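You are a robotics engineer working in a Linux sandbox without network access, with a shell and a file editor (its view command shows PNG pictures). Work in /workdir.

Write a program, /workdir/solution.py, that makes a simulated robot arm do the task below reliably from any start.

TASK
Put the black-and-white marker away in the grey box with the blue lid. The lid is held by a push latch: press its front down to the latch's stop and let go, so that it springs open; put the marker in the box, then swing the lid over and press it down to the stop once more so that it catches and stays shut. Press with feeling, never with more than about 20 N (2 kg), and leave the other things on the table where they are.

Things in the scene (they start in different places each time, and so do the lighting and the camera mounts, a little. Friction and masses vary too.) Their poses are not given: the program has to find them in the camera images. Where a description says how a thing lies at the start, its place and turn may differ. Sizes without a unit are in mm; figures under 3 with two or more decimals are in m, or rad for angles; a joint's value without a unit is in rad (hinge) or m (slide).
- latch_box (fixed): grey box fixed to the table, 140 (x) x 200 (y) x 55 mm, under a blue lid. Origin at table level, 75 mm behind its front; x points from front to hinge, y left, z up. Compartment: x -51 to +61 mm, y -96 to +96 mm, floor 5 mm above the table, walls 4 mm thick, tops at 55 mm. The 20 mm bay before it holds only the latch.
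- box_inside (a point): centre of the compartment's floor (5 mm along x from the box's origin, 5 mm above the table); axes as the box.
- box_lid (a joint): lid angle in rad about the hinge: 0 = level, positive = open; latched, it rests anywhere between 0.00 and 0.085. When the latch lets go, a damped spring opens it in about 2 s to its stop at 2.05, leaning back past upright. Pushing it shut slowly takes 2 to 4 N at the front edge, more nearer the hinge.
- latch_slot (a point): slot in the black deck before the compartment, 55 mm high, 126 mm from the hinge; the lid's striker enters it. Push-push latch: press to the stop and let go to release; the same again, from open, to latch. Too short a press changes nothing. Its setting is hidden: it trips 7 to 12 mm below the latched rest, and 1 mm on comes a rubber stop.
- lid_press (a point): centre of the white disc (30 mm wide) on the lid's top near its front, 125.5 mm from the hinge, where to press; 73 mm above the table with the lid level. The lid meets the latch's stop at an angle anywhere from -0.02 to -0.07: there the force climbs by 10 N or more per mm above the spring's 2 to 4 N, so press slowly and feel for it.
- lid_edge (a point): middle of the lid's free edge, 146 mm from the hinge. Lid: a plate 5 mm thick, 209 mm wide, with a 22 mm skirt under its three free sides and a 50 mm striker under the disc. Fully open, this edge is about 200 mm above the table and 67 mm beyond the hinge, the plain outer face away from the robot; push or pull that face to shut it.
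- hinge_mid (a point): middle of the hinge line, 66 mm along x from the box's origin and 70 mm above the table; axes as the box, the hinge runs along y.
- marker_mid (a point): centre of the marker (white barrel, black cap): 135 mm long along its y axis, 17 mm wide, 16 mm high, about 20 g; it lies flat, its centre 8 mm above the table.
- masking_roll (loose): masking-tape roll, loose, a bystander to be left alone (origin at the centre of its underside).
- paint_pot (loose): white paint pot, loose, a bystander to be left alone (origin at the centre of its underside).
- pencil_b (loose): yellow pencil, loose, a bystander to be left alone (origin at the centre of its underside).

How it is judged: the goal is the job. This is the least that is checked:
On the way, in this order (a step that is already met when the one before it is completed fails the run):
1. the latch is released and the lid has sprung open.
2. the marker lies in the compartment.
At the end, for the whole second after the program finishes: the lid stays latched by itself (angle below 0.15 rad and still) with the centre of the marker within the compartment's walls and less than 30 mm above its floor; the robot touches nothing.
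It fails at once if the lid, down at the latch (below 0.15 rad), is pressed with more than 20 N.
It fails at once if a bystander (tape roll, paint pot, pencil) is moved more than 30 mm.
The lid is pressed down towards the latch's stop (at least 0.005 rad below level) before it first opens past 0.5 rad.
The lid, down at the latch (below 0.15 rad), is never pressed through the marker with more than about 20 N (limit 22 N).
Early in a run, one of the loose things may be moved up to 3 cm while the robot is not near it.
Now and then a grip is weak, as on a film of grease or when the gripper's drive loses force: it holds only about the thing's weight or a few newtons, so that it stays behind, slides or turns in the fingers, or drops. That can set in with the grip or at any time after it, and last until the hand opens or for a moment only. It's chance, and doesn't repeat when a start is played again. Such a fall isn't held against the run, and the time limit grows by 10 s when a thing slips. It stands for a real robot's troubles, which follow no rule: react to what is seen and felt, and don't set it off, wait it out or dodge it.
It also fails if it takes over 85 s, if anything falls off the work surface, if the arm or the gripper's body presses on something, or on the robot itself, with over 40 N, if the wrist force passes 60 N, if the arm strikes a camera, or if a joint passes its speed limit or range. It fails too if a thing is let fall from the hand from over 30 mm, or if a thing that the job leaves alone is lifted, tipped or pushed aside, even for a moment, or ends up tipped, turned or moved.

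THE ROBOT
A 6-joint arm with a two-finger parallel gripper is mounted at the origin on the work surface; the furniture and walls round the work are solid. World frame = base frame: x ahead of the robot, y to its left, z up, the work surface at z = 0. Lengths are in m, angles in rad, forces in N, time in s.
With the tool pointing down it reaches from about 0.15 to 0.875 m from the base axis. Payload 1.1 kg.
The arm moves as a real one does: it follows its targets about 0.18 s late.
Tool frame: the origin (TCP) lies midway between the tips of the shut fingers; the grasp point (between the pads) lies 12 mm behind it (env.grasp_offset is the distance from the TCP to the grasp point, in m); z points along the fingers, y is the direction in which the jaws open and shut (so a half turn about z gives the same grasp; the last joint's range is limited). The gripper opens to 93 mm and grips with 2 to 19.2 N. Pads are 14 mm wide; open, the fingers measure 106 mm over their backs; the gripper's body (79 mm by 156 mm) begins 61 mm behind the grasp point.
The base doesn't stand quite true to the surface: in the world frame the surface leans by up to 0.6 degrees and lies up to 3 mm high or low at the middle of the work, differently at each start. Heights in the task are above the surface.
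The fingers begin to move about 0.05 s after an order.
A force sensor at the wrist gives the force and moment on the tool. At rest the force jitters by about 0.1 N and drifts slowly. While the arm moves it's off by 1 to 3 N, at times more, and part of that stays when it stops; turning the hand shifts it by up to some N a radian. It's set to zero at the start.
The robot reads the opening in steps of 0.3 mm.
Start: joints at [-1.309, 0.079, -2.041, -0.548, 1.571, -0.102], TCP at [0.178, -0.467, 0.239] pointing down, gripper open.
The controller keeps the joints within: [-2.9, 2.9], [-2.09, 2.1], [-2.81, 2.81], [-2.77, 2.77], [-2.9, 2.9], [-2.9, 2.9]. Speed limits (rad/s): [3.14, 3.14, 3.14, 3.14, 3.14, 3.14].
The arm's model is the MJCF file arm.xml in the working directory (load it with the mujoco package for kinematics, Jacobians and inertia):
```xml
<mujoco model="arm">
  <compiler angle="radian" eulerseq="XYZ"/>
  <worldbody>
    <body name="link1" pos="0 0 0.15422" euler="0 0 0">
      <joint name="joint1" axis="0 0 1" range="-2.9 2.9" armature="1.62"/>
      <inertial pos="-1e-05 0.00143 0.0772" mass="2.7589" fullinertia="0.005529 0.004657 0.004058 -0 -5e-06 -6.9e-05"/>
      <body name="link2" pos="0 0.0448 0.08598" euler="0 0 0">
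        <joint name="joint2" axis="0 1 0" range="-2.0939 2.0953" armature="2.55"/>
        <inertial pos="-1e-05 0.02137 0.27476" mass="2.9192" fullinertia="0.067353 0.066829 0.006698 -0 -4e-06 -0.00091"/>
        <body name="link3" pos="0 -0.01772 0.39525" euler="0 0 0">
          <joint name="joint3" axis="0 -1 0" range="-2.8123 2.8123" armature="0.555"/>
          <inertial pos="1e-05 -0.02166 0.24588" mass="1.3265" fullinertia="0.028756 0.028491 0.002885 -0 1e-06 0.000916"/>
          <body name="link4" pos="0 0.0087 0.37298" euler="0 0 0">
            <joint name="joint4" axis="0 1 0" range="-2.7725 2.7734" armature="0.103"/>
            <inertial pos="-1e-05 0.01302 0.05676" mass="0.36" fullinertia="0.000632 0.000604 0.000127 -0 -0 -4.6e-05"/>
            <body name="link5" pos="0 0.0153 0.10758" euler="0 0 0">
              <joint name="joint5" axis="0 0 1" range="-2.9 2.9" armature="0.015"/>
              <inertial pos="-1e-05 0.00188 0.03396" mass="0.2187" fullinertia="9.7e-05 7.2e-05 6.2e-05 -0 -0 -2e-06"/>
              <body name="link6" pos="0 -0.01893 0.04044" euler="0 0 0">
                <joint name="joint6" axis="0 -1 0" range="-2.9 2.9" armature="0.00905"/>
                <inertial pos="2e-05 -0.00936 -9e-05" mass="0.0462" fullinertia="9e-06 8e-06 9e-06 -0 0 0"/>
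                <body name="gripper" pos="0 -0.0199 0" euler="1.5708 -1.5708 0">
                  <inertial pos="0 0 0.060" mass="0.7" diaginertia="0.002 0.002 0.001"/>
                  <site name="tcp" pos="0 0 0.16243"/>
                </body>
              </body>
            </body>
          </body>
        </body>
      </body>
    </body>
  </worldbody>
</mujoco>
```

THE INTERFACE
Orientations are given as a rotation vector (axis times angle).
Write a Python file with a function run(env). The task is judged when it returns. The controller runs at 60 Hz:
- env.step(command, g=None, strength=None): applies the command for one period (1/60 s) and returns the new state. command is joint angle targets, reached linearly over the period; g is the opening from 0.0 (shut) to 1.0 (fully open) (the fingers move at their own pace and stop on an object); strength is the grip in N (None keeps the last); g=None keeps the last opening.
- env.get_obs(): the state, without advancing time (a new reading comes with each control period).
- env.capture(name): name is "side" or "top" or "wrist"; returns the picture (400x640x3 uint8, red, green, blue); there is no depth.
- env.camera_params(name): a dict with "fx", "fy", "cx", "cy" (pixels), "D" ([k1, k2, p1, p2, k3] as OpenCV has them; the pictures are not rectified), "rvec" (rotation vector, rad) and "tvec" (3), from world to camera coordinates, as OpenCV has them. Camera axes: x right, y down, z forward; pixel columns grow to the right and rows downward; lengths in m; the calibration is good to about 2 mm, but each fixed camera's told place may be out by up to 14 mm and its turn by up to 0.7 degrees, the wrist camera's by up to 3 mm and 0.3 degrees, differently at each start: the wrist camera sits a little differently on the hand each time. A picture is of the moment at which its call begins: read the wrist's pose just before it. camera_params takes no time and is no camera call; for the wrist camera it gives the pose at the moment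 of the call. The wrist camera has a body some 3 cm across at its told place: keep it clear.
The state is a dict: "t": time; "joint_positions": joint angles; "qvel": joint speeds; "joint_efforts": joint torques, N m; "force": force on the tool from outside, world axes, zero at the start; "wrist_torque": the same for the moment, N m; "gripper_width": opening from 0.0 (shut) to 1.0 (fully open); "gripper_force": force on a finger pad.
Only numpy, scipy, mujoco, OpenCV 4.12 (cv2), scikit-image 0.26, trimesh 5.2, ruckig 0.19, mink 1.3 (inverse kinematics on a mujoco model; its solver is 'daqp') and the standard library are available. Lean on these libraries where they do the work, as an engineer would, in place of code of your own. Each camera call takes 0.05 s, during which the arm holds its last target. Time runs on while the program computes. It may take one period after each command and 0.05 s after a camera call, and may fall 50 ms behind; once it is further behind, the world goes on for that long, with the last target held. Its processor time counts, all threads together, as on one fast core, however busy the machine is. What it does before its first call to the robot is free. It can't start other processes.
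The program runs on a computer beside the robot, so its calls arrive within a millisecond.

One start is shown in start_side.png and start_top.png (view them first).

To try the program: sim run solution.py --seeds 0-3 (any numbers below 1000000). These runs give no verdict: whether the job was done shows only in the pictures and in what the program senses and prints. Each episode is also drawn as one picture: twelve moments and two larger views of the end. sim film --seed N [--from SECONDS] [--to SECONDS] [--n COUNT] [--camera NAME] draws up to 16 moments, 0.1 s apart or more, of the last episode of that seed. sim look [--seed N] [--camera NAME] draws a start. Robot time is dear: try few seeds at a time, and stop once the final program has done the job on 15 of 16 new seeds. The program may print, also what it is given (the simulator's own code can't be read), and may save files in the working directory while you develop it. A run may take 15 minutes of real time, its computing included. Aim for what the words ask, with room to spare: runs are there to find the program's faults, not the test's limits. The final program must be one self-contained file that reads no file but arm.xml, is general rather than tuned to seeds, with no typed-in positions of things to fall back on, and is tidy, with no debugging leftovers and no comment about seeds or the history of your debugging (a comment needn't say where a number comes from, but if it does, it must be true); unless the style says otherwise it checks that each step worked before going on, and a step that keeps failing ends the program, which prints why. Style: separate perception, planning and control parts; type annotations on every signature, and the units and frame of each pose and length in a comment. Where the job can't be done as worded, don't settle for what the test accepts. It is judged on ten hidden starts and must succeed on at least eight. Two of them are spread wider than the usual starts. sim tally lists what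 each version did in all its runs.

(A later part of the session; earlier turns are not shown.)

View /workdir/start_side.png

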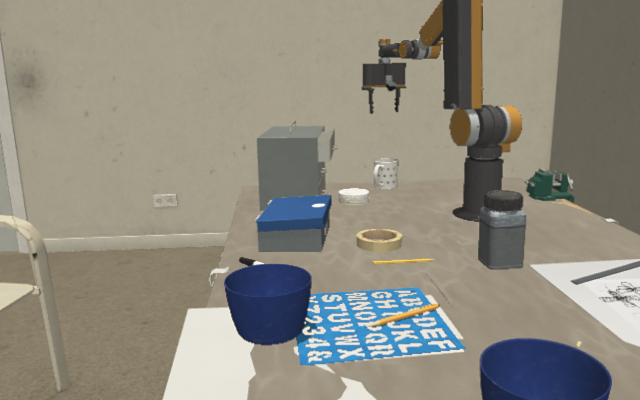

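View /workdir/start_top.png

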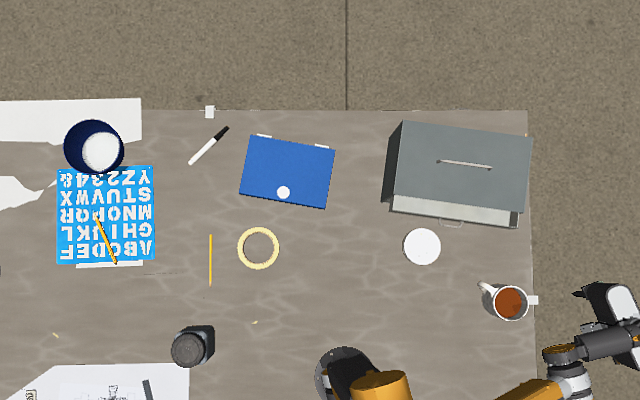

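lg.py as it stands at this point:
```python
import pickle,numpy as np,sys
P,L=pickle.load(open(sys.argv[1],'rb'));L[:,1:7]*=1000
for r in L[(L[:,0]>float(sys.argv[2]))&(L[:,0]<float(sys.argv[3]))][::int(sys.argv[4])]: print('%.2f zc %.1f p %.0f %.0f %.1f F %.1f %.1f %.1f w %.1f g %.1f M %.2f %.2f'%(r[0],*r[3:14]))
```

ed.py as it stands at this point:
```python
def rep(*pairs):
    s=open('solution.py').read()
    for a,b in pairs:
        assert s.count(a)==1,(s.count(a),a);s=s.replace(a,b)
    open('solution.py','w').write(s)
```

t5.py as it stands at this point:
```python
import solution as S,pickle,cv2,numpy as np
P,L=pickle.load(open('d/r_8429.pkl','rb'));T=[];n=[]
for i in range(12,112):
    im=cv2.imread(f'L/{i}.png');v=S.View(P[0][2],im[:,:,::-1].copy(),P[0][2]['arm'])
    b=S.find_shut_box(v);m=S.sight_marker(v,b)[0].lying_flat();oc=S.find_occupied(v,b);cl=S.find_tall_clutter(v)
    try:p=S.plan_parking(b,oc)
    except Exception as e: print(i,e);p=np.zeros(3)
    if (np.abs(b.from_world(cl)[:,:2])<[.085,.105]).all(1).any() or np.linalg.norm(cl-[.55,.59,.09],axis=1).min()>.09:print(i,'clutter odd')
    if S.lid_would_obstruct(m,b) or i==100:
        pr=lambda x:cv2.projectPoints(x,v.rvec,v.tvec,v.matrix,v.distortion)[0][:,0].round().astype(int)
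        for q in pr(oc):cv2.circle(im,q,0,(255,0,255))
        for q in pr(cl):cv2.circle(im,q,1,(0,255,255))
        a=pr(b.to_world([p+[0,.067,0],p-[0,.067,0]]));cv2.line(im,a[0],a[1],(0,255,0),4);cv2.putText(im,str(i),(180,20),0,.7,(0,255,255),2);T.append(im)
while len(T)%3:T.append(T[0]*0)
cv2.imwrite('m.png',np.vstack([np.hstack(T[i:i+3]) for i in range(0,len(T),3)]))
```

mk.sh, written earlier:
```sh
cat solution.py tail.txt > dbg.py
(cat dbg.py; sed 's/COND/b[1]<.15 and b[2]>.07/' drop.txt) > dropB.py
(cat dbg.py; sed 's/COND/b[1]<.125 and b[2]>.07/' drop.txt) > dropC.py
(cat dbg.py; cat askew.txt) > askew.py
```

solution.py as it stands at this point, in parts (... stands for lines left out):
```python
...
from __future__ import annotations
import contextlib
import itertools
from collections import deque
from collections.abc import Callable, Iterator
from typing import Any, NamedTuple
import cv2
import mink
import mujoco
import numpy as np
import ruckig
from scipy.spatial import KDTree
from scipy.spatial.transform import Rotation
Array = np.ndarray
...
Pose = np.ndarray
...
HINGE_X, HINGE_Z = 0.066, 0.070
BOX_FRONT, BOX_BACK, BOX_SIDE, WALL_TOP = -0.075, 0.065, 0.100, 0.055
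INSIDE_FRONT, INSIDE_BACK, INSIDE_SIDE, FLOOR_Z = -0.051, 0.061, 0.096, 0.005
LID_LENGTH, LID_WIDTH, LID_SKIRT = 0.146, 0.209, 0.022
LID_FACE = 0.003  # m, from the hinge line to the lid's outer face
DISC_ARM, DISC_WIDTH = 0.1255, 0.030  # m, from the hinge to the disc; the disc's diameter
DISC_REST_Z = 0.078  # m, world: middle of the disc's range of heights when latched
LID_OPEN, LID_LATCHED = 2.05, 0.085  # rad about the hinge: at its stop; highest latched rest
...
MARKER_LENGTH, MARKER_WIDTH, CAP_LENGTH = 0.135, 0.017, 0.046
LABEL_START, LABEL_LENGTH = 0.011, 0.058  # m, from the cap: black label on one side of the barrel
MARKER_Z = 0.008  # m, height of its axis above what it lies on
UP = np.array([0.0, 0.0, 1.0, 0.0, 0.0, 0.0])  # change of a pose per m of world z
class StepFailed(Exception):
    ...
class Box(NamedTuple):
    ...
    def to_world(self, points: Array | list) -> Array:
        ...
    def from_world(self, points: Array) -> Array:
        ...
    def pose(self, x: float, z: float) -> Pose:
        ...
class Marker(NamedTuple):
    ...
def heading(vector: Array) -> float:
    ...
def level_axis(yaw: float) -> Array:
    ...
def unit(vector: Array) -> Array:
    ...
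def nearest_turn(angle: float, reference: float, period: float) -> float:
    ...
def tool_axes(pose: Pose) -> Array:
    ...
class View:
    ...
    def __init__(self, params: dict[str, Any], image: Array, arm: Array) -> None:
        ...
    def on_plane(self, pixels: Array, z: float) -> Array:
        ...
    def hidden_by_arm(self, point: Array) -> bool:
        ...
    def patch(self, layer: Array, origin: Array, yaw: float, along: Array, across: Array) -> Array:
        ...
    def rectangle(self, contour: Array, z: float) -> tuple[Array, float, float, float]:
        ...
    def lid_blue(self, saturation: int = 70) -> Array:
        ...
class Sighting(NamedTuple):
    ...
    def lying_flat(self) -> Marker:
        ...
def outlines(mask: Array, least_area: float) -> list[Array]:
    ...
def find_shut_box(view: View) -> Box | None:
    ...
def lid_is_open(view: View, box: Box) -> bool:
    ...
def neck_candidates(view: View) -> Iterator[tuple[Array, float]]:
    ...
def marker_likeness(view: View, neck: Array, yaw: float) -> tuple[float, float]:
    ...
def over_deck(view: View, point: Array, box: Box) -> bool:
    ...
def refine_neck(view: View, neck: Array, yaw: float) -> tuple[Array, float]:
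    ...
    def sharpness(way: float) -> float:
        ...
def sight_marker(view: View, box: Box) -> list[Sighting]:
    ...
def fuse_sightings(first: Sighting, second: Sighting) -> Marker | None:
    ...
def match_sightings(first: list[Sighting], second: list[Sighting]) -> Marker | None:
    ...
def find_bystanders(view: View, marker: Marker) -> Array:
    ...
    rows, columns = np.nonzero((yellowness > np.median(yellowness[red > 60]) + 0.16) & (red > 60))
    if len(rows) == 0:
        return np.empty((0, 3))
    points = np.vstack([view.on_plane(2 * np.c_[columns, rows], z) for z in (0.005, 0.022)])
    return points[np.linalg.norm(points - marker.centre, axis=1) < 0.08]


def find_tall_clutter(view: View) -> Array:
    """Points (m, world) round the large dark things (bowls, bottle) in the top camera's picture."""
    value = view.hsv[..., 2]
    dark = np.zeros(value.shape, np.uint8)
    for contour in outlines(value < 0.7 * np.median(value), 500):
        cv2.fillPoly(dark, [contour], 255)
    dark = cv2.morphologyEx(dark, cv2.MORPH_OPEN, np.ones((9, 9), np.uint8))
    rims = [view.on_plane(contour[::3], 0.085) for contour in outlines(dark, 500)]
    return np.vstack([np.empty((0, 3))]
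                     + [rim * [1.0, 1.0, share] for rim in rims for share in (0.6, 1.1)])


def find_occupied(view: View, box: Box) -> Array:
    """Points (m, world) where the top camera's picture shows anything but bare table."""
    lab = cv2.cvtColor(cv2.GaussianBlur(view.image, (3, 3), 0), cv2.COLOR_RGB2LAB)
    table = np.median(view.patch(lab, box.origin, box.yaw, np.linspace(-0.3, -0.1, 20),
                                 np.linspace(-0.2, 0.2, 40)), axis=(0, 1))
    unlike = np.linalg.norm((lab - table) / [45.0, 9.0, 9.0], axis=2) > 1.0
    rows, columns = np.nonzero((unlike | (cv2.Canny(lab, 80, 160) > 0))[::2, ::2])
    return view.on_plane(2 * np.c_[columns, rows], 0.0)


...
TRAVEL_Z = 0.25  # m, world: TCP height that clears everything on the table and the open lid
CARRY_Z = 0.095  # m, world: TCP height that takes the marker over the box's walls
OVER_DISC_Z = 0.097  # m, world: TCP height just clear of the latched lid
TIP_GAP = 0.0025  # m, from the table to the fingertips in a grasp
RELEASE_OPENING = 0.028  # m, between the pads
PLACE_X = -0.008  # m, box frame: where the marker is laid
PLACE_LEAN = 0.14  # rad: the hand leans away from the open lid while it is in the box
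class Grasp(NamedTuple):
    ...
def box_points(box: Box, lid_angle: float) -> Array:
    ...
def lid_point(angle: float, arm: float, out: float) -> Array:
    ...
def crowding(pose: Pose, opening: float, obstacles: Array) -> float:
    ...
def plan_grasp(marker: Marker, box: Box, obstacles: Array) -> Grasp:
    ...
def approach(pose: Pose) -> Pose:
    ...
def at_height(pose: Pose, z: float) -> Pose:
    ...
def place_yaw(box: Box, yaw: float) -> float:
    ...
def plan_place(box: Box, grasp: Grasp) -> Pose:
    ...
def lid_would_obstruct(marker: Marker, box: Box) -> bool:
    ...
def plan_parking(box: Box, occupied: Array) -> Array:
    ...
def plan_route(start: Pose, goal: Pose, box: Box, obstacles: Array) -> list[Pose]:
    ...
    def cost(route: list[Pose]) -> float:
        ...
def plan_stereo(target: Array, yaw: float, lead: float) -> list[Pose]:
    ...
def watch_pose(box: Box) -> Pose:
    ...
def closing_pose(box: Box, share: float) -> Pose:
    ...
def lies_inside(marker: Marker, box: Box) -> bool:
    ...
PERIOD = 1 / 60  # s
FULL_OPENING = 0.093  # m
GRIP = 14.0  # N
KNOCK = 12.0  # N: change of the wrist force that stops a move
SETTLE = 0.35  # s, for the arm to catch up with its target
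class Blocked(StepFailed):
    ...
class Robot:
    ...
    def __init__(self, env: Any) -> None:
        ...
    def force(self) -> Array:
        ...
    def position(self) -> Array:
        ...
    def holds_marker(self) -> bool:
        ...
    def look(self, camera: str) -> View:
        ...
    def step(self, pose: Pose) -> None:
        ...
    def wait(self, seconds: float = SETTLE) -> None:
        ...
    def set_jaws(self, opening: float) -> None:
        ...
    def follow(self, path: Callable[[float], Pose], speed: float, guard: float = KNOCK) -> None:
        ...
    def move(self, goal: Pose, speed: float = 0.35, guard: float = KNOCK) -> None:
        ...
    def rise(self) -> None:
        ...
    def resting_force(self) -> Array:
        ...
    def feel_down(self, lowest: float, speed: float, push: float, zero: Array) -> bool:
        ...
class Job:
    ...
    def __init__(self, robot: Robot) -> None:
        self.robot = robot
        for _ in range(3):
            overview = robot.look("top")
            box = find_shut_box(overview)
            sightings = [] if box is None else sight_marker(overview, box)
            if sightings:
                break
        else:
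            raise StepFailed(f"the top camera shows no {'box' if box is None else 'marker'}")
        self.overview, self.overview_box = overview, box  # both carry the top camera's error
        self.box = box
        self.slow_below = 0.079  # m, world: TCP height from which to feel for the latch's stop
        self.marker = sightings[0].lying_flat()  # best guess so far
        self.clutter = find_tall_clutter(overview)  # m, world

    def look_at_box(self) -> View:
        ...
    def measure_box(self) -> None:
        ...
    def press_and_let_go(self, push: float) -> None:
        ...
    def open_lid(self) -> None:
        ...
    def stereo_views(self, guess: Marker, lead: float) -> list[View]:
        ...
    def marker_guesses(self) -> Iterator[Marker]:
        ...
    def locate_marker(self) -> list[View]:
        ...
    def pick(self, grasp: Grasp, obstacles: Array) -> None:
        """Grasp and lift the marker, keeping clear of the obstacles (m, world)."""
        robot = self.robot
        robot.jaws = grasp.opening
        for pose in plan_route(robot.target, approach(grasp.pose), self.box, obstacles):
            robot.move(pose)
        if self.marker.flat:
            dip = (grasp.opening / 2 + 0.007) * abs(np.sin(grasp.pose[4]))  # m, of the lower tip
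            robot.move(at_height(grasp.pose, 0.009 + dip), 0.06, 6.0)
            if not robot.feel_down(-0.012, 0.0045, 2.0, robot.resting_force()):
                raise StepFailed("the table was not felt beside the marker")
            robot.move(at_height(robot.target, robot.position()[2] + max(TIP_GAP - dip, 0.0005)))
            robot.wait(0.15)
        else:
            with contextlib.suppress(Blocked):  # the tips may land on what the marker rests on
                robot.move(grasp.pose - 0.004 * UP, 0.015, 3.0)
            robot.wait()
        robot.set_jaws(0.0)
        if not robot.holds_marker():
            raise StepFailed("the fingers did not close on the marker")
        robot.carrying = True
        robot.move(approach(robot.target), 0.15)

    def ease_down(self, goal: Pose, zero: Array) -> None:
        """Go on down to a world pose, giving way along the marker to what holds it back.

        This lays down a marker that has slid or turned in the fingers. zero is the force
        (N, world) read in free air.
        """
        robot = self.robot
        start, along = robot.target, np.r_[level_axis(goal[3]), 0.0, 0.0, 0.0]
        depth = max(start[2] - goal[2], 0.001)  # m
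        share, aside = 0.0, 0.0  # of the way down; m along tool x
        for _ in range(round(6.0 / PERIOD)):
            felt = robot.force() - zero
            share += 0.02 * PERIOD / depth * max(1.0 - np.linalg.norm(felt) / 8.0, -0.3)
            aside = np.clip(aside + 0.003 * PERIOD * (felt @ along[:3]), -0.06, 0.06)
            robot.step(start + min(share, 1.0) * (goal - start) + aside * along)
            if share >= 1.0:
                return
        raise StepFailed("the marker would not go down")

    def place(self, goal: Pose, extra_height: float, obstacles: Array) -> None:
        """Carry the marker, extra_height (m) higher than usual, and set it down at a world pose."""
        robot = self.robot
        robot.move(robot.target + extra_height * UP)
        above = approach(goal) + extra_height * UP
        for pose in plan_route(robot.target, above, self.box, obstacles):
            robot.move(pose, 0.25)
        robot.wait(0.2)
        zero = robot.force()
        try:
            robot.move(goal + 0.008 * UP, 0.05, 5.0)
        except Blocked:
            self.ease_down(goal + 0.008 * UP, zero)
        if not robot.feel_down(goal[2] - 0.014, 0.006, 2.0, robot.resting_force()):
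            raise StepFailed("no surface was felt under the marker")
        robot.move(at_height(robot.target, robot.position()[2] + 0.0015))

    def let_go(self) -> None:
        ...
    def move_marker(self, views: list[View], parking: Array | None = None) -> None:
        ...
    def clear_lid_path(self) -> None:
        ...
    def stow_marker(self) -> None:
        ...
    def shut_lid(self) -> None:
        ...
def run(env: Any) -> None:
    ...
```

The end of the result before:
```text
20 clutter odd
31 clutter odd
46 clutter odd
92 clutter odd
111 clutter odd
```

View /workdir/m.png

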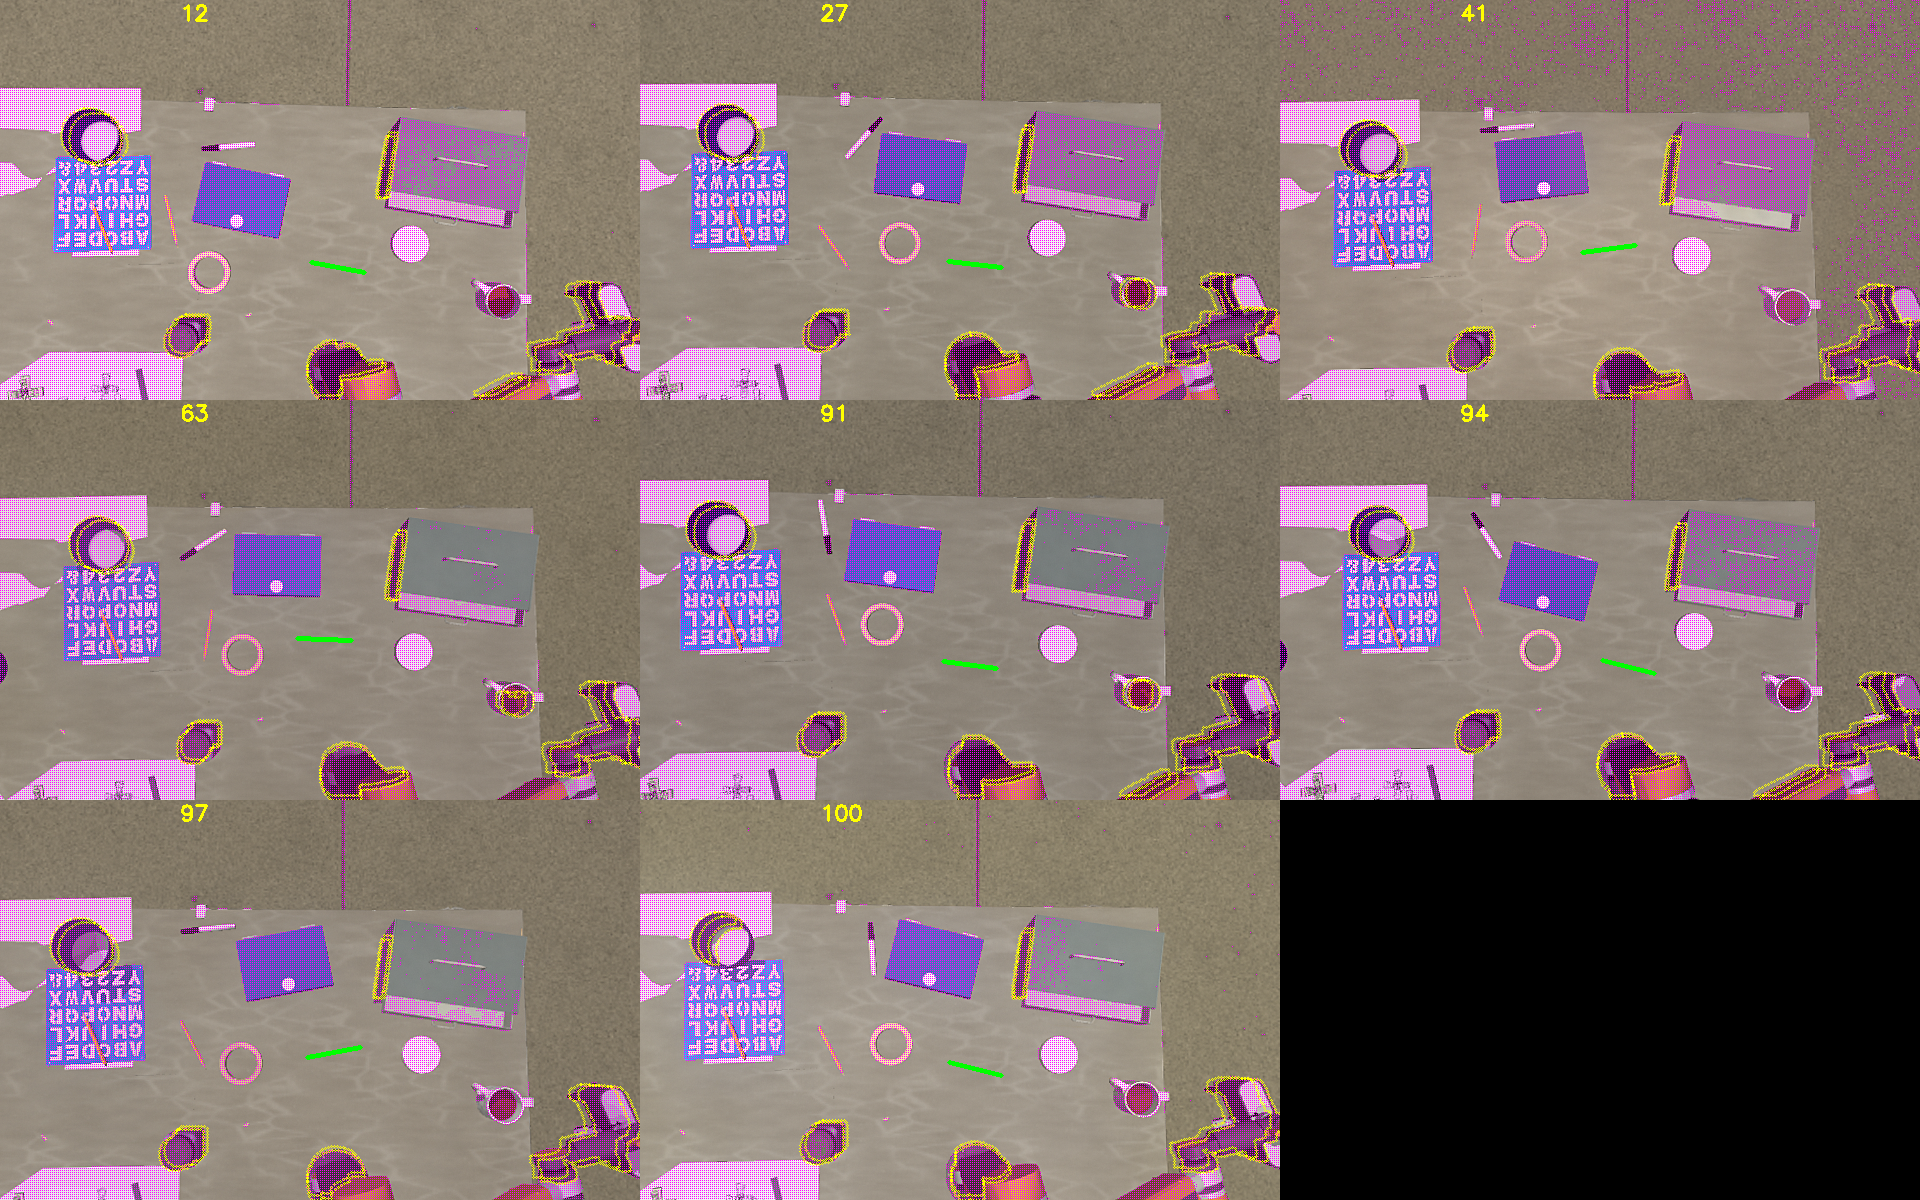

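```bash
cd /workdir; python - <<'E'
import solution as S,pickle,cv2,numpy as np
P,L=pickle.load(open('d/r_8429.pkl','rb'))
for i in (20,31,46,92,111):
    v=S.View(P[0][2],cv2.imread(f'L/{i}.png')[:,:,::-1].copy(),P[0][2]['arm']);b=S.find_shut_box(v);cl=S.find_tall_clutter(v);q=b.from_world(cl);q=q[(np.abs(q[:,:2])<[.085,.105]).all(1)]
    print(i,b.origin.round(2),len(q),q[:1].round(3),np.linalg.norm(cl-[.55,.59,.09],axis=1).min().round(3),np.median(v.hsv[...,2]),np.percentile(v.hsv[120:160,60:100,2],20))
E
sh mk.sh; cat dbg.py lean.txt > wall.py; sim run dbg.py --seeds 12;  sim run dbg.py --seeds 41; sim run wall.py --seeds 14
```

```text
20 [0.51 0.13 0.  ] 0 [] 0.479 142.0 107.0
31 [0.51 0.02 0.  ] 28 [[ 0.051 -0.104  0.051]] 0.041 153.0 61.0
46 [0.52 0.   0.  ] 2 [[ 0.001 -0.105  0.051]] 0.052 147.0 65.0
92 [0.51 0.01 0.  ] 34 [[ 0.072 -0.103  0.051]] 0.039 157.0 58.0
111 [0.48 0.02 0.  ] 92 [[ 0.066 -0.055  0.051]] 0.036 157.0 90.0
seed 12: ran (70.69 s, 0.81 s of it while the program computed)
  peaks (forces smoothed over 0.04 s; joint_speed as a share of its limit): {'wrist_N': 19.48, 'joint_speed': 0.58}
  printed:
    6.3-6.3 fuse_sightings (array([0.533, 0.297, 0.008]), array([ 0.109, -0.994,  0.   ]), True, 'box', array([0.106, 0.078, 0.008])) 
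    6.3-6.3 plan_grasp (array([ 0.532,  0.297,  0.003, -1.462, -0.2  , -0.   ]), 0.04, -0.0, np.float64(0.005145238249127493)) 
    6.3-13.2 pick  pk 6.5
    At 19.0 s the hand met something at [0.27  0.005 0.006] m.
    23.3-23.3 fuse_sightings (array([0.272, 0.004, 0.008]), array([-0.175, -0.985,  0.   ]), True, 'box', array([-0.099, -0.256,  0.008])) 
    26.1-34.7 press_and_let_go  pk 11.5
    39.1-39.1 fuse_sightings (array([0.272, 0.004, 0.008]), array([-0.174, -0.985,  0.   ]), True, 'box', array([-0.099, -0.256,  0.008])) 
    39.1-39.1 plan_grasp (array([ 0.272,  0.004,  0.003, -1.746,  0.   , -0.   ]), 0.04, -0.0, np.float64(0.0)) 
    39.1-45.8 pick  pk 8.0
    45.8-51.5 place  pk 6.7
    55.9-55.9 fuse_sightings (array([0.406, 0.241, 0.008]), array([-0.182, -0.983,  0.   ]), True, 'box', array([-0.009,  0.   ,  0.008])) 
    61.9-68.2 press_and_let_go  pk 12.2
    55.9-69.3 shut_lid  pk 12.2
    Done: the marker is in the box and the lid is latched.
    d/r_8429.pkl Box(origin=array([0.415, 0.239, 0.   ]), yaw=np.float64(-0.17825189650367435))
seed 12 drawn, picture: /workdir/pics/film_19_12.png
1 run
seed 41: ran (72.76 s, 0.86 s of it while the program computed)
  peaks (forces smoothed over 0.04 s; joint_speed as a share of its limit): {'wrist_N': 12.52, 'joint_speed': 0.64}
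  printed:
    6.5-6.5 fuse_sightings (array([0.632, 0.289, 0.008]), array([ 0.106, -0.994,  0.   ]), True, 'box', array([0.125, 0.075, 0.008])) 
    6.5-6.5 plan_grasp (array([0.631, 0.289, 0.003, 1.677, 0.2  , 0.   ]), 0.04, -0.0, np.float64(0.0)) 
    6.5-13.4 pick  pk 5.3
    13.4-19.9 place  pk 13.1
    24.2-24.2 fuse_sightings (array([0.276, 0.051, 0.008]), array([ 0.117, -0.993,  0.   ]), True, 'box', array([-0.257, -0.12 ,  0.008])) 
    27.0-35.5 press_and_let_go  pk 11.3
    39.9-39.9 fuse_sightings (array([0.273, 0.05 , 0.008]), array([ 0.107, -0.994,  0.   ]), True, 'box', array([-0.26 , -0.121,  0.008])) 
    39.9-39.9 plan_grasp (array([0.273, 0.05 , 0.003, 1.678, 0.   , 0.   ]), 0.04, -0.0, np.float64(0.0)) 
    39.9-48.1 pick  pk 13.3
    48.1-53.6 place  pk 5.2
    57.9-57.9 fuse_sightings (array([0.511, 0.2  , 0.008]), array([ 0.122, -0.993,  0.   ]), True, 'box', array([-0.006,  0.001,  0.008])) 
    63.9-70.2 press_and_let_go  pk 12.6
    57.9-71.4 shut_lid  pk 12.6
    Done: the marker is in the box and the lid is latched.
    d/r_6931.pkl Box(origin=array([0.517, 0.2  , 0.   ]), yaw=np.float64(0.11677288099584349))
seed 41 drawn, picture: /workdir/pics/film_20_41.png
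1 run
seed 14: ran (72.75 s, 0.53 s of it while the program computed)
  peaks (forces smoothed over 0.04 s; joint_speed as a share of its limit): {'wrist_N': 14.79, 'joint_speed': 0.51}
  printed:
    4.3-12.8 press_and_let_go  pk 11.2
    16.9-16.9 fuse_sightings (array([0.583, 0.443, 0.008]), array([-0.594, -0.804,  0.   ]), True, 'box', array([0.076, 0.267, 0.008])) 
    16.9-16.9 plan_grasp (array([0.583, 0.443, 0.003, 0.934, 0.   , 0.   ]), 0.04, -0.0, np.float64(0.0)) 
    16.9-24.2 pick  pk 6.1
    At 34.2 s the marker would not go down.
    39.4-39.4 fuse_sightings (array([0.53 , 0.211, 0.038]), array([ 0.181, -0.862, -0.473]), False, 'box', array([-0.008,  0.045,  0.038])) 
    39.4-39.4 plan_grasp (array([ 0.528,  0.223,  0.038, -1.364,  0.1  ,  0.492]), 0.04, 0.01, np.float64(0.0042566453926981135)) 
    39.4-48.4 pick  pk 9.2
    48.4-53.6 place  pk 10.4
    57.9-57.9 fuse_sightings (array([0.532, 0.176, 0.008]), array([ 0.083, -0.997,  0.   ]), True, 'box', array([-0.01 ,  0.009,  0.008])) 
    63.9-70.2 press_and_let_go  pk 12.2
    57.9-71.4 shut_lid  pk 12.2
    Done: the marker is in the box and the lid is latched.
    d/r_8509.pkl Box(origin=array([0.543, 0.168, 0.   ]), yaw=np.float64(0.13242210658147524))
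seed 14 drawn, picture: /workdir/pics/film_21_14.png
1 run
```

```bash
cd /workdir; python lg.py d/r_8429.pkl 11.3 12.8 12; python lg.py d/r_8429.pkl 18 19.4 8
python - <<'E'
from ed import rep
s=open('solution.py').read()
def seg(a,b): return s[s.index(a):s.index(b)]
rep((seg("def find_tall_clutter","def find_occupied"),'''def find_tall_clutter(view: View, box: Box) -> Array:
    """Points (m, world) round the large dark things (bowls, bottle) in the top camera's picture."""
    value = view.hsv[..., 2] / np.median(view.hsv[..., 2])
    bluish = view.image[..., 2] > view.image[..., 1] + 4.0
    dark = np.zeros(value.shape, np.uint8)
    for contour in outlines(value < np.where(bluish, 0.9, 0.7), 500):
        cv2.fillPoly(dark, [contour], 255)
    dark = cv2.morphologyEx(dark, cv2.MORPH_OPEN, np.ones((9, 9), np.uint8))
    rims = np.vstack([np.zeros((1, 3))]  # the robot's own base
                     + [view.on_plane(contour[::3], 0.085) for contour in outlines(dark, 500)])
    off_box = np.abs(box.from_world(rims)[:, :2]) > (0.02 - BOX_FRONT, BOX_SIDE + 0.02)
    return np.vstack([rims[off_box.any(axis=1)] * [1.0, 1.0, share] for share in (0.6, 1.1)])


'''),
("find_tall_clutter(overview)","find_tall_clutter(overview, box)"),
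(seg("        try:\n            robot.move(goal + 0.008","            raise StepFailed(\"no surface"),'''        near = goal + 0.011 * UP
        try:
            robot.move(near, 0.06, 5.0)
        except Blocked:
            self.ease_down(near, zero)
        if not robot.feel_down(goal[2] - 0.014, 0.006, 2.0, robot.resting_force()):
'''),
("round(6.0 / PERIOD)","round(4.5 / PERIOD)"),
('''            robot.wait(0.15)
        else:''','''            robot.wait(0.15)
            if dip > TIP_GAP:  # with the jaws nearly on the marker, a leaning hand can go deeper
                robot.set_jaws(MARKER_WIDTH + 0.003)
                robot.move(robot.target - (grasp.opening - robot.jaws) / 2 * lean * UP)
                robot.wait(0.15)
        else:'''),
("            dip = (grasp.opening / 2 + 0.007) * abs(np.sin(grasp.pose[4]))  # m, of the lower tip","            lean = abs(np.sin(grasp.pose[4]))\n            dip = (grasp.opening / 2 + 0.004) * lean  # m, of the lower fingertip below the TCP"),
("0.009 + dip","0.010 + dip"),
)
E
sed -i 's/find_tall_clutter(v)/find_tall_clutter(v,b)/' t5.py; python t5.py; awk 'length>101' solution.py; sed -n '/^class Job/,$p' solution.py
```

```text
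11.31 zc 6.3 p 532 297 7.0 F -0.7 0.0 0.1 w 40.0 g 0.0 M 0.01 -0.12
11.51 zc 5.4 p 532 297 6.0 F -0.4 -0.2 0.3 w 40.0 g 0.0 M 0.01 -0.12
11.71 zc 5.7 p 532 297 5.7 F -3.3 -1.2 5.2 w 40.0 g 2.4 M -0.27 0.48
11.91 zc 6.2 p 532 297 5.7 F -3.2 -1.0 5.2 w 40.0 g 2.4 M -0.27 0.45
12.11 zc 6.2 p 531 297 5.5 F -0.2 0.0 0.5 w 14.1 g 13.3 M -0.01 -0.14
12.31 zc 6.2 p 531 297 5.5 F -0.1 0.1 -0.0 w 14.1 g 13.2 M 0.02 -0.12
12.51 zc 17.2 p 531 297 6.0 F -0.4 0.3 -0.5 w 14.1 g 13.1 M 0.00 -0.12
12.71 zc 46.1 p 534 298 22.6 F -0.6 0.8 -1.1 w 14.1 g 13.1 M 0.01 -0.12
18.01 zc 15.0 p 271 4 21.8 F -0.3 -0.0 0.6 w 14.1 g 13.1 M -0.00 -0.06
18.14 zc 10.6 p 271 4 13.9 F -0.1 -0.3 -0.3 w 14.1 g 13.1 M -0.01 -0.03
18.27 zc 10.5 p 270 5 7.9 F -0.1 0.5 -0.3 w 14.1 g 13.1 M -0.03 -0.05
18.41 zc 10.5 p 270 5 6.6 F -0.0 0.2 0.4 w 14.1 g 13.1 M -0.01 -0.04
18.54 zc 10.5 p 270 5 6.6 F -0.4 0.1 0.0 w 14.1 g 13.1 M -0.01 -0.04
18.68 zc 10.0 p 270 5 6.6 F -0.4 -0.1 0.3 w 14.1 g 13.1 M -0.00 -0.05
18.81 zc 9.2 p 270 5 6.1 F -0.2 0.0 0.7 w 14.1 g 13.2 M -0.02 -0.05
18.94 zc 8.3 p 270 5 5.8 F -3.2 -0.3 14.2 w 14.1 g 15.1 M -0.09 0.64
19.07 zc 5.7 p 271 5 5.1 F -0.8 0.1 -0.1 w 20.4 g 0.0 M -0.01 -0.02
19.21 zc 5.7 p 272 5 4.1 F -0.3 0.9 0.3 w 27.7 g 0.0 M -0.03 -0.03
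19.34 zc 5.7 p 273 5 4.2 F 0.1 0.7 0.5 w 28.0 g 0.0 M -0.01 -0.03
class Job:
    """The steps of the task, each checked and tried again if it did not work."""

    def __init__(self, robot: Robot) -> None:
        self.robot = robot
        for _ in range(3):
            overview = robot.look("top")
            box = find_shut_box(overview)
            sightings = [] if box is None else sight_marker(overview, box)
            if sightings:
                break
        else:
            raise StepFailed(f"the top camera shows no {'box' if box is None else 'marker'}")
        self.overview, self.overview_box = overview, box  # both carry the top camera's error
        self.box = box
        self.slow_below = 0.079  # m, world: TCP height from which to feel for the latch's stop
        self.marker = sightings[0].lying_flat()  # best guess so far
        self.clutter = find_tall_clutter(overview, box)  # m, world

    def look_at_box(self) -> View:
        self.robot.move(watch_pose(self.box))
        self.robot.wait()
        return self.robot.look("wrist")

    def measure_box(self) -> None:
        """Place the box with the wrist camera, and correct the guess of the marker to match."""
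        for _ in range(3):
            view = self.look_at_box()
            box = find_shut_box(view)
            if box is not None:
                break
        else:
            raise StepFailed("the wrist camera shows no shut box")
        self.marker = self.marker._replace(
            centre=box.to_world(self.box.from_world(self.marker.centre)))
        self.box = box
        for sighting in sight_marker(view, box)[:1]:
            if sighting.likeness > 0.8:
                self.marker = sighting.lying_flat()

    def press_and_let_go(self, push: float) -> None:
        """From just over the disc, press until the force has risen by push (N); then withdraw."""
        robot = self.robot
        zero = robot.resting_force()
        if (robot.feel_down(self.slow_below, 0.012, push, zero)
                or robot.feel_down(0.054, 0.0025, push, zero)):
            self.slow_below = robot.position()[2] + 0.004
        else:
            print("The latch's stop was not felt.")
        robot.wait(0.1)
        robot.move(at_height(robot.target, OVER_DISC_Z), 0.04)
        robot.move(self.box.pose(HINGE_X - LID_LENGTH - 0.025, 0.165), 0.12)

    def open_lid(self) -> None:
        for push in (7.0, 9.0, 10.0):
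            self.robot.move(self.box.pose(HINGE_X - DISC_ARM, OVER_DISC_Z), 0.2)
            self.press_and_let_go(push)
            for _ in range(4):
                view = self.look_at_box()
                if lid_is_open(view, self.box):
                    return
                if find_shut_box(view) is not None:
                    break
            else:
                raise StepFailed("the lid stays half open")
        raise StepFailed("the latch did not let go")

    def stereo_views(self, guess: Marker, lead: float) -> list[View]:
        """Wrist pictures from either side of a guess, with it `lead` (m, tool x) ahead."""
        robot = self.robot
        robot.jaws = 0.0
        bearing = heading(guess.centre)
        wanted = np.clip(robot.target[3], bearing - 0.8, bearing + 0.8)
        poses = plan_stereo(guess.centre, nearest_turn(heading(guess.axis), wanted, np.pi), lead)
        views = []
        for pose in sorted(poses, key=lambda p: np.linalg.norm(p[:3] - robot.target[:3])):
            robot.move(pose)
            robot.wait()
            views.append(robot.look("wrist"))
        return views

    def marker_guesses(self) -> Iterator[Marker]:
        """Where to look: the last known place, what the top camera shows, and the compartment."""
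        robot, box = self.robot, self.box
        yield self.marker
        yield from (s.lying_flat() for s in sight_marker(robot.look("top"), box) if s.likeness > 0.6)
        yield Marker(box.origin, level_axis(box.yaw + np.pi / 2), True)
        aside = heading(box.origin) - 0.8  # rad, world: takes the arm out of the picture
        robot.move(at_height(np.r_[0.35 * level_axis(aside), aside, 0.0, 0.0], TRAVEL_Z))
        yield from (s.lying_flat() for s in sight_marker(robot.look("top"), box))

    def locate_marker(self) -> list[View]:
        """Update the marker's pose and return the wrist pictures that show it."""
        leads = itertools.cycle((0.035, 0.08, -0.01))  # m: each new look moves the hand's shadow
        for guess in self.marker_guesses():
            for _ in range(2):
                views = self.stereo_views(guess, next(leads))
                first, second = (sight_marker(view, self.box) for view in views)
                marker = match_sightings(first, second)
                if marker is not None:
                    self.marker = marker
                    return views
                best = max(first + second, key=lambda sighting: sighting.likeness, default=None)
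                if best is None or best.likeness < 0.45:
                    break
                guess = best.lying_flat()
            else:  # a wall may hide the marker from one side, even when aimed at anew
                if best.likeness > 0.6:
                    self.marker = guess
                    return views
        raise StepFailed("the marker is nowhere to be seen")

    def pick(self, grasp: Grasp, obstacles: Array) -> None:
        """Grasp and lift the marker, keeping clear of the obstacles (m, world)."""
        robot = self.robot
        robot.jaws = grasp.opening
        for pose in plan_route(robot.target, approach(grasp.pose), self.box, obstacles):
            robot.move(pose)
        if self.marker.flat:
            lean = abs(np.sin(grasp.pose[4]))
            dip = (grasp.opening / 2 + 0.004) * lean  # m, of the lower fingertip below the TCP
            robot.move(at_height(grasp.pose, 0.010 + dip), 0.06, 6.0)
            if not robot.feel_down(-0.012, 0.0045, 2.0, robot.resting_force()):
                raise StepFailed("the table was not felt beside the marker")
            robot.move(at_height(robot.target, robot.position()[2] + max(TIP_GAP - dip, 0.0005)))
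            robot.wait(0.15)
            if dip > TIP_GAP:  # with the jaws nearly on the marker, a leaning hand can go deeper
                robot.set_jaws(MARKER_WIDTH + 0.003)
                robot.move(robot.target - (grasp.opening - robot.jaws) / 2 * lean * UP)
                robot.wait(0.15)
        else:
            with contextlib.suppress(Blocked):  # the tips may land on what the marker rests on
                robot.move(grasp.pose - 0.004 * UP, 0.015, 3.0)
            robot.wait()
        robot.set_jaws(0.0)
        if not robot.holds_marker():
            raise StepFailed("the fingers did not close on the marker")
        robot.carrying = True
        robot.move(approach(robot.target), 0.15)

    def ease_down(self, goal: Pose, zero: Array) -> None:
        """Go on down to a world pose, giving way along the marker to what holds it back.

        This lays down a marker that has slid or turned in the fingers. zero is the force
        (N, world) read in free air.
        """
        robot = self.robot
        start, along = robot.target, np.r_[level_axis(goal[3]), 0.0, 0.0, 0.0]
        depth = max(start[2] - goal[2], 0.001)  # m
        share, aside = 0.0, 0.0  # of the way down; m along tool x
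        for _ in range(round(4.5 / PERIOD)):
            felt = robot.force() - zero
            share += 0.02 * PERIOD / depth * max(1.0 - np.linalg.norm(felt) / 8.0, -0.3)
            aside = np.clip(aside + 0.003 * PERIOD * (felt @ along[:3]), -0.06, 0.06)
            robot.step(start + min(share, 1.0) * (goal - start) + aside * along)
            if share >= 1.0:
                return
        raise StepFailed("the marker would not go down")

    def place(self, goal: Pose, extra_height: float, obstacles: Array) -> None:
        """Carry the marker, extra_height (m) higher than usual, and set it down at a world pose."""
        robot = self.robot
        robot.move(robot.target + extra_height * UP)
        above = approach(goal) + extra_height * UP
        for pose in plan_route(robot.target, above, self.box, obstacles):
            robot.move(pose, 0.25)
        robot.wait(0.2)
        zero = robot.force()
        near = goal + 0.011 * UP
        try:
            robot.move(near, 0.06, 5.0)
        except Blocked:
            self.ease_down(near, zero)
        if not robot.feel_down(goal[2] - 0.014, 0.006, 2.0, robot.resting_force()):
            raise StepFailed("no surface was felt under the marker")
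        robot.move(at_height(robot.target, robot.position()[2] + 0.0015))

    def let_go(self) -> None:
        """Open the fingers and rise; a marker still held in the air is first set down."""
        robot = self.robot
        held, robot.carrying = robot.carrying, False
        if held and robot.target[2] > 0.025:
            robot.feel_down(0.0, 0.015, 3.0, robot.resting_force())
            robot.move(at_height(robot.target, robot.position()[2] + 0.001))
        robot.set_jaws(max(robot.jaws, RELEASE_OPENING))
        self.marker = Marker(robot.position(), level_axis(robot.target[3]), True)
        robot.rise()

    def move_marker(self, views: list[View], parking: Array | None = None) -> None:
        """One try at laying the marker in the open box, or else at a parking spot (m, box frame)."""
        box = self.box
        obstacles = np.vstack([box_points(box, LID_OPEN if parking is None else LID_LATCHED),
                               self.clutter, *(find_bystanders(v, self.marker) for v in views)])
        grasp = plan_grasp(self.marker, box, obstacles)
        if grasp.crowding > 0.035:
            raise StepFailed("the hand has no room to reach the marker")
        goal, extra_height = plan_place(box, grasp), 0.0
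        if parking is not None:  # the way there may lead over the shut lid
            goal, extra_height = np.r_[box.to_world(parking), goal[3], 0.0, 0.0] + TIP_GAP * UP, 0.02
        try:
            self.pick(grasp, obstacles)
            self.place(goal, extra_height, obstacles)
        except StepFailed as trouble:
            print(f"At {self.robot.state['t']:.1f} s {trouble}.")
        self.let_go()

    def clear_lid_path(self) -> None:
        """Move a marker that the open lid would shield to a free spot, while the lid is shut."""
        if not lid_would_obstruct(self.marker, self.box):
            return
        spot = plan_parking(self.overview_box, find_occupied(self.overview, self.overview_box))
        views = self.locate_marker()
        for _ in range(3):
            self.move_marker(views, spot)
            views = self.locate_marker()
            if self.marker.flat and not lid_would_obstruct(self.marker, self.box):
                self.robot.move(watch_pose(self.box))
                return
        raise StepFailed("the marker could not be moved from behind the lid")

    def stow_marker(self) -> None:
        views = self.locate_marker()
        for _ in range(4):
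            self.move_marker(views)
            views = self.locate_marker()
            if lies_inside(self.marker, self.box):
                return
        raise StepFailed("the marker could not be laid in the box")

    def shut_lid(self) -> None:
        robot, box = self.robot, self.box
        robot.jaws = 0.0
        first = closing_pose(box, 0.0)
        behind = first + np.r_[0.024 * level_axis(box.yaw), 0.0, 0.0, 0.0] - 0.008 * UP
        for push in (6.0, 8.0, 8.0):
            robot.move(at_height(behind, TRAVEL_Z))
            robot.move(behind, 0.2)
            robot.move(first, 0.08)
            robot.follow(lambda share: closing_pose(box, share), 0.09)
            self.press_and_let_go(push)
            if any(find_shut_box(self.look_at_box()) is not None for _ in range(2)):
                return
        raise StepFailed("the latch did not catch")


def run(env: Any) -> None:
    cv2.setNumThreads(1)
    robot = Robot(env)
    try:
        job = Job(robot)
        job.measure_box()
        job.clear_lid_path()
        job.open_lid()
        job.stow_marker()
        job.shut_lid()
    except StepFailed as trouble:
        print(f"Stopped: {trouble}.")
        robot.wait()
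    else:
        print("Done: the marker is in the box and the lid is latched.")
```

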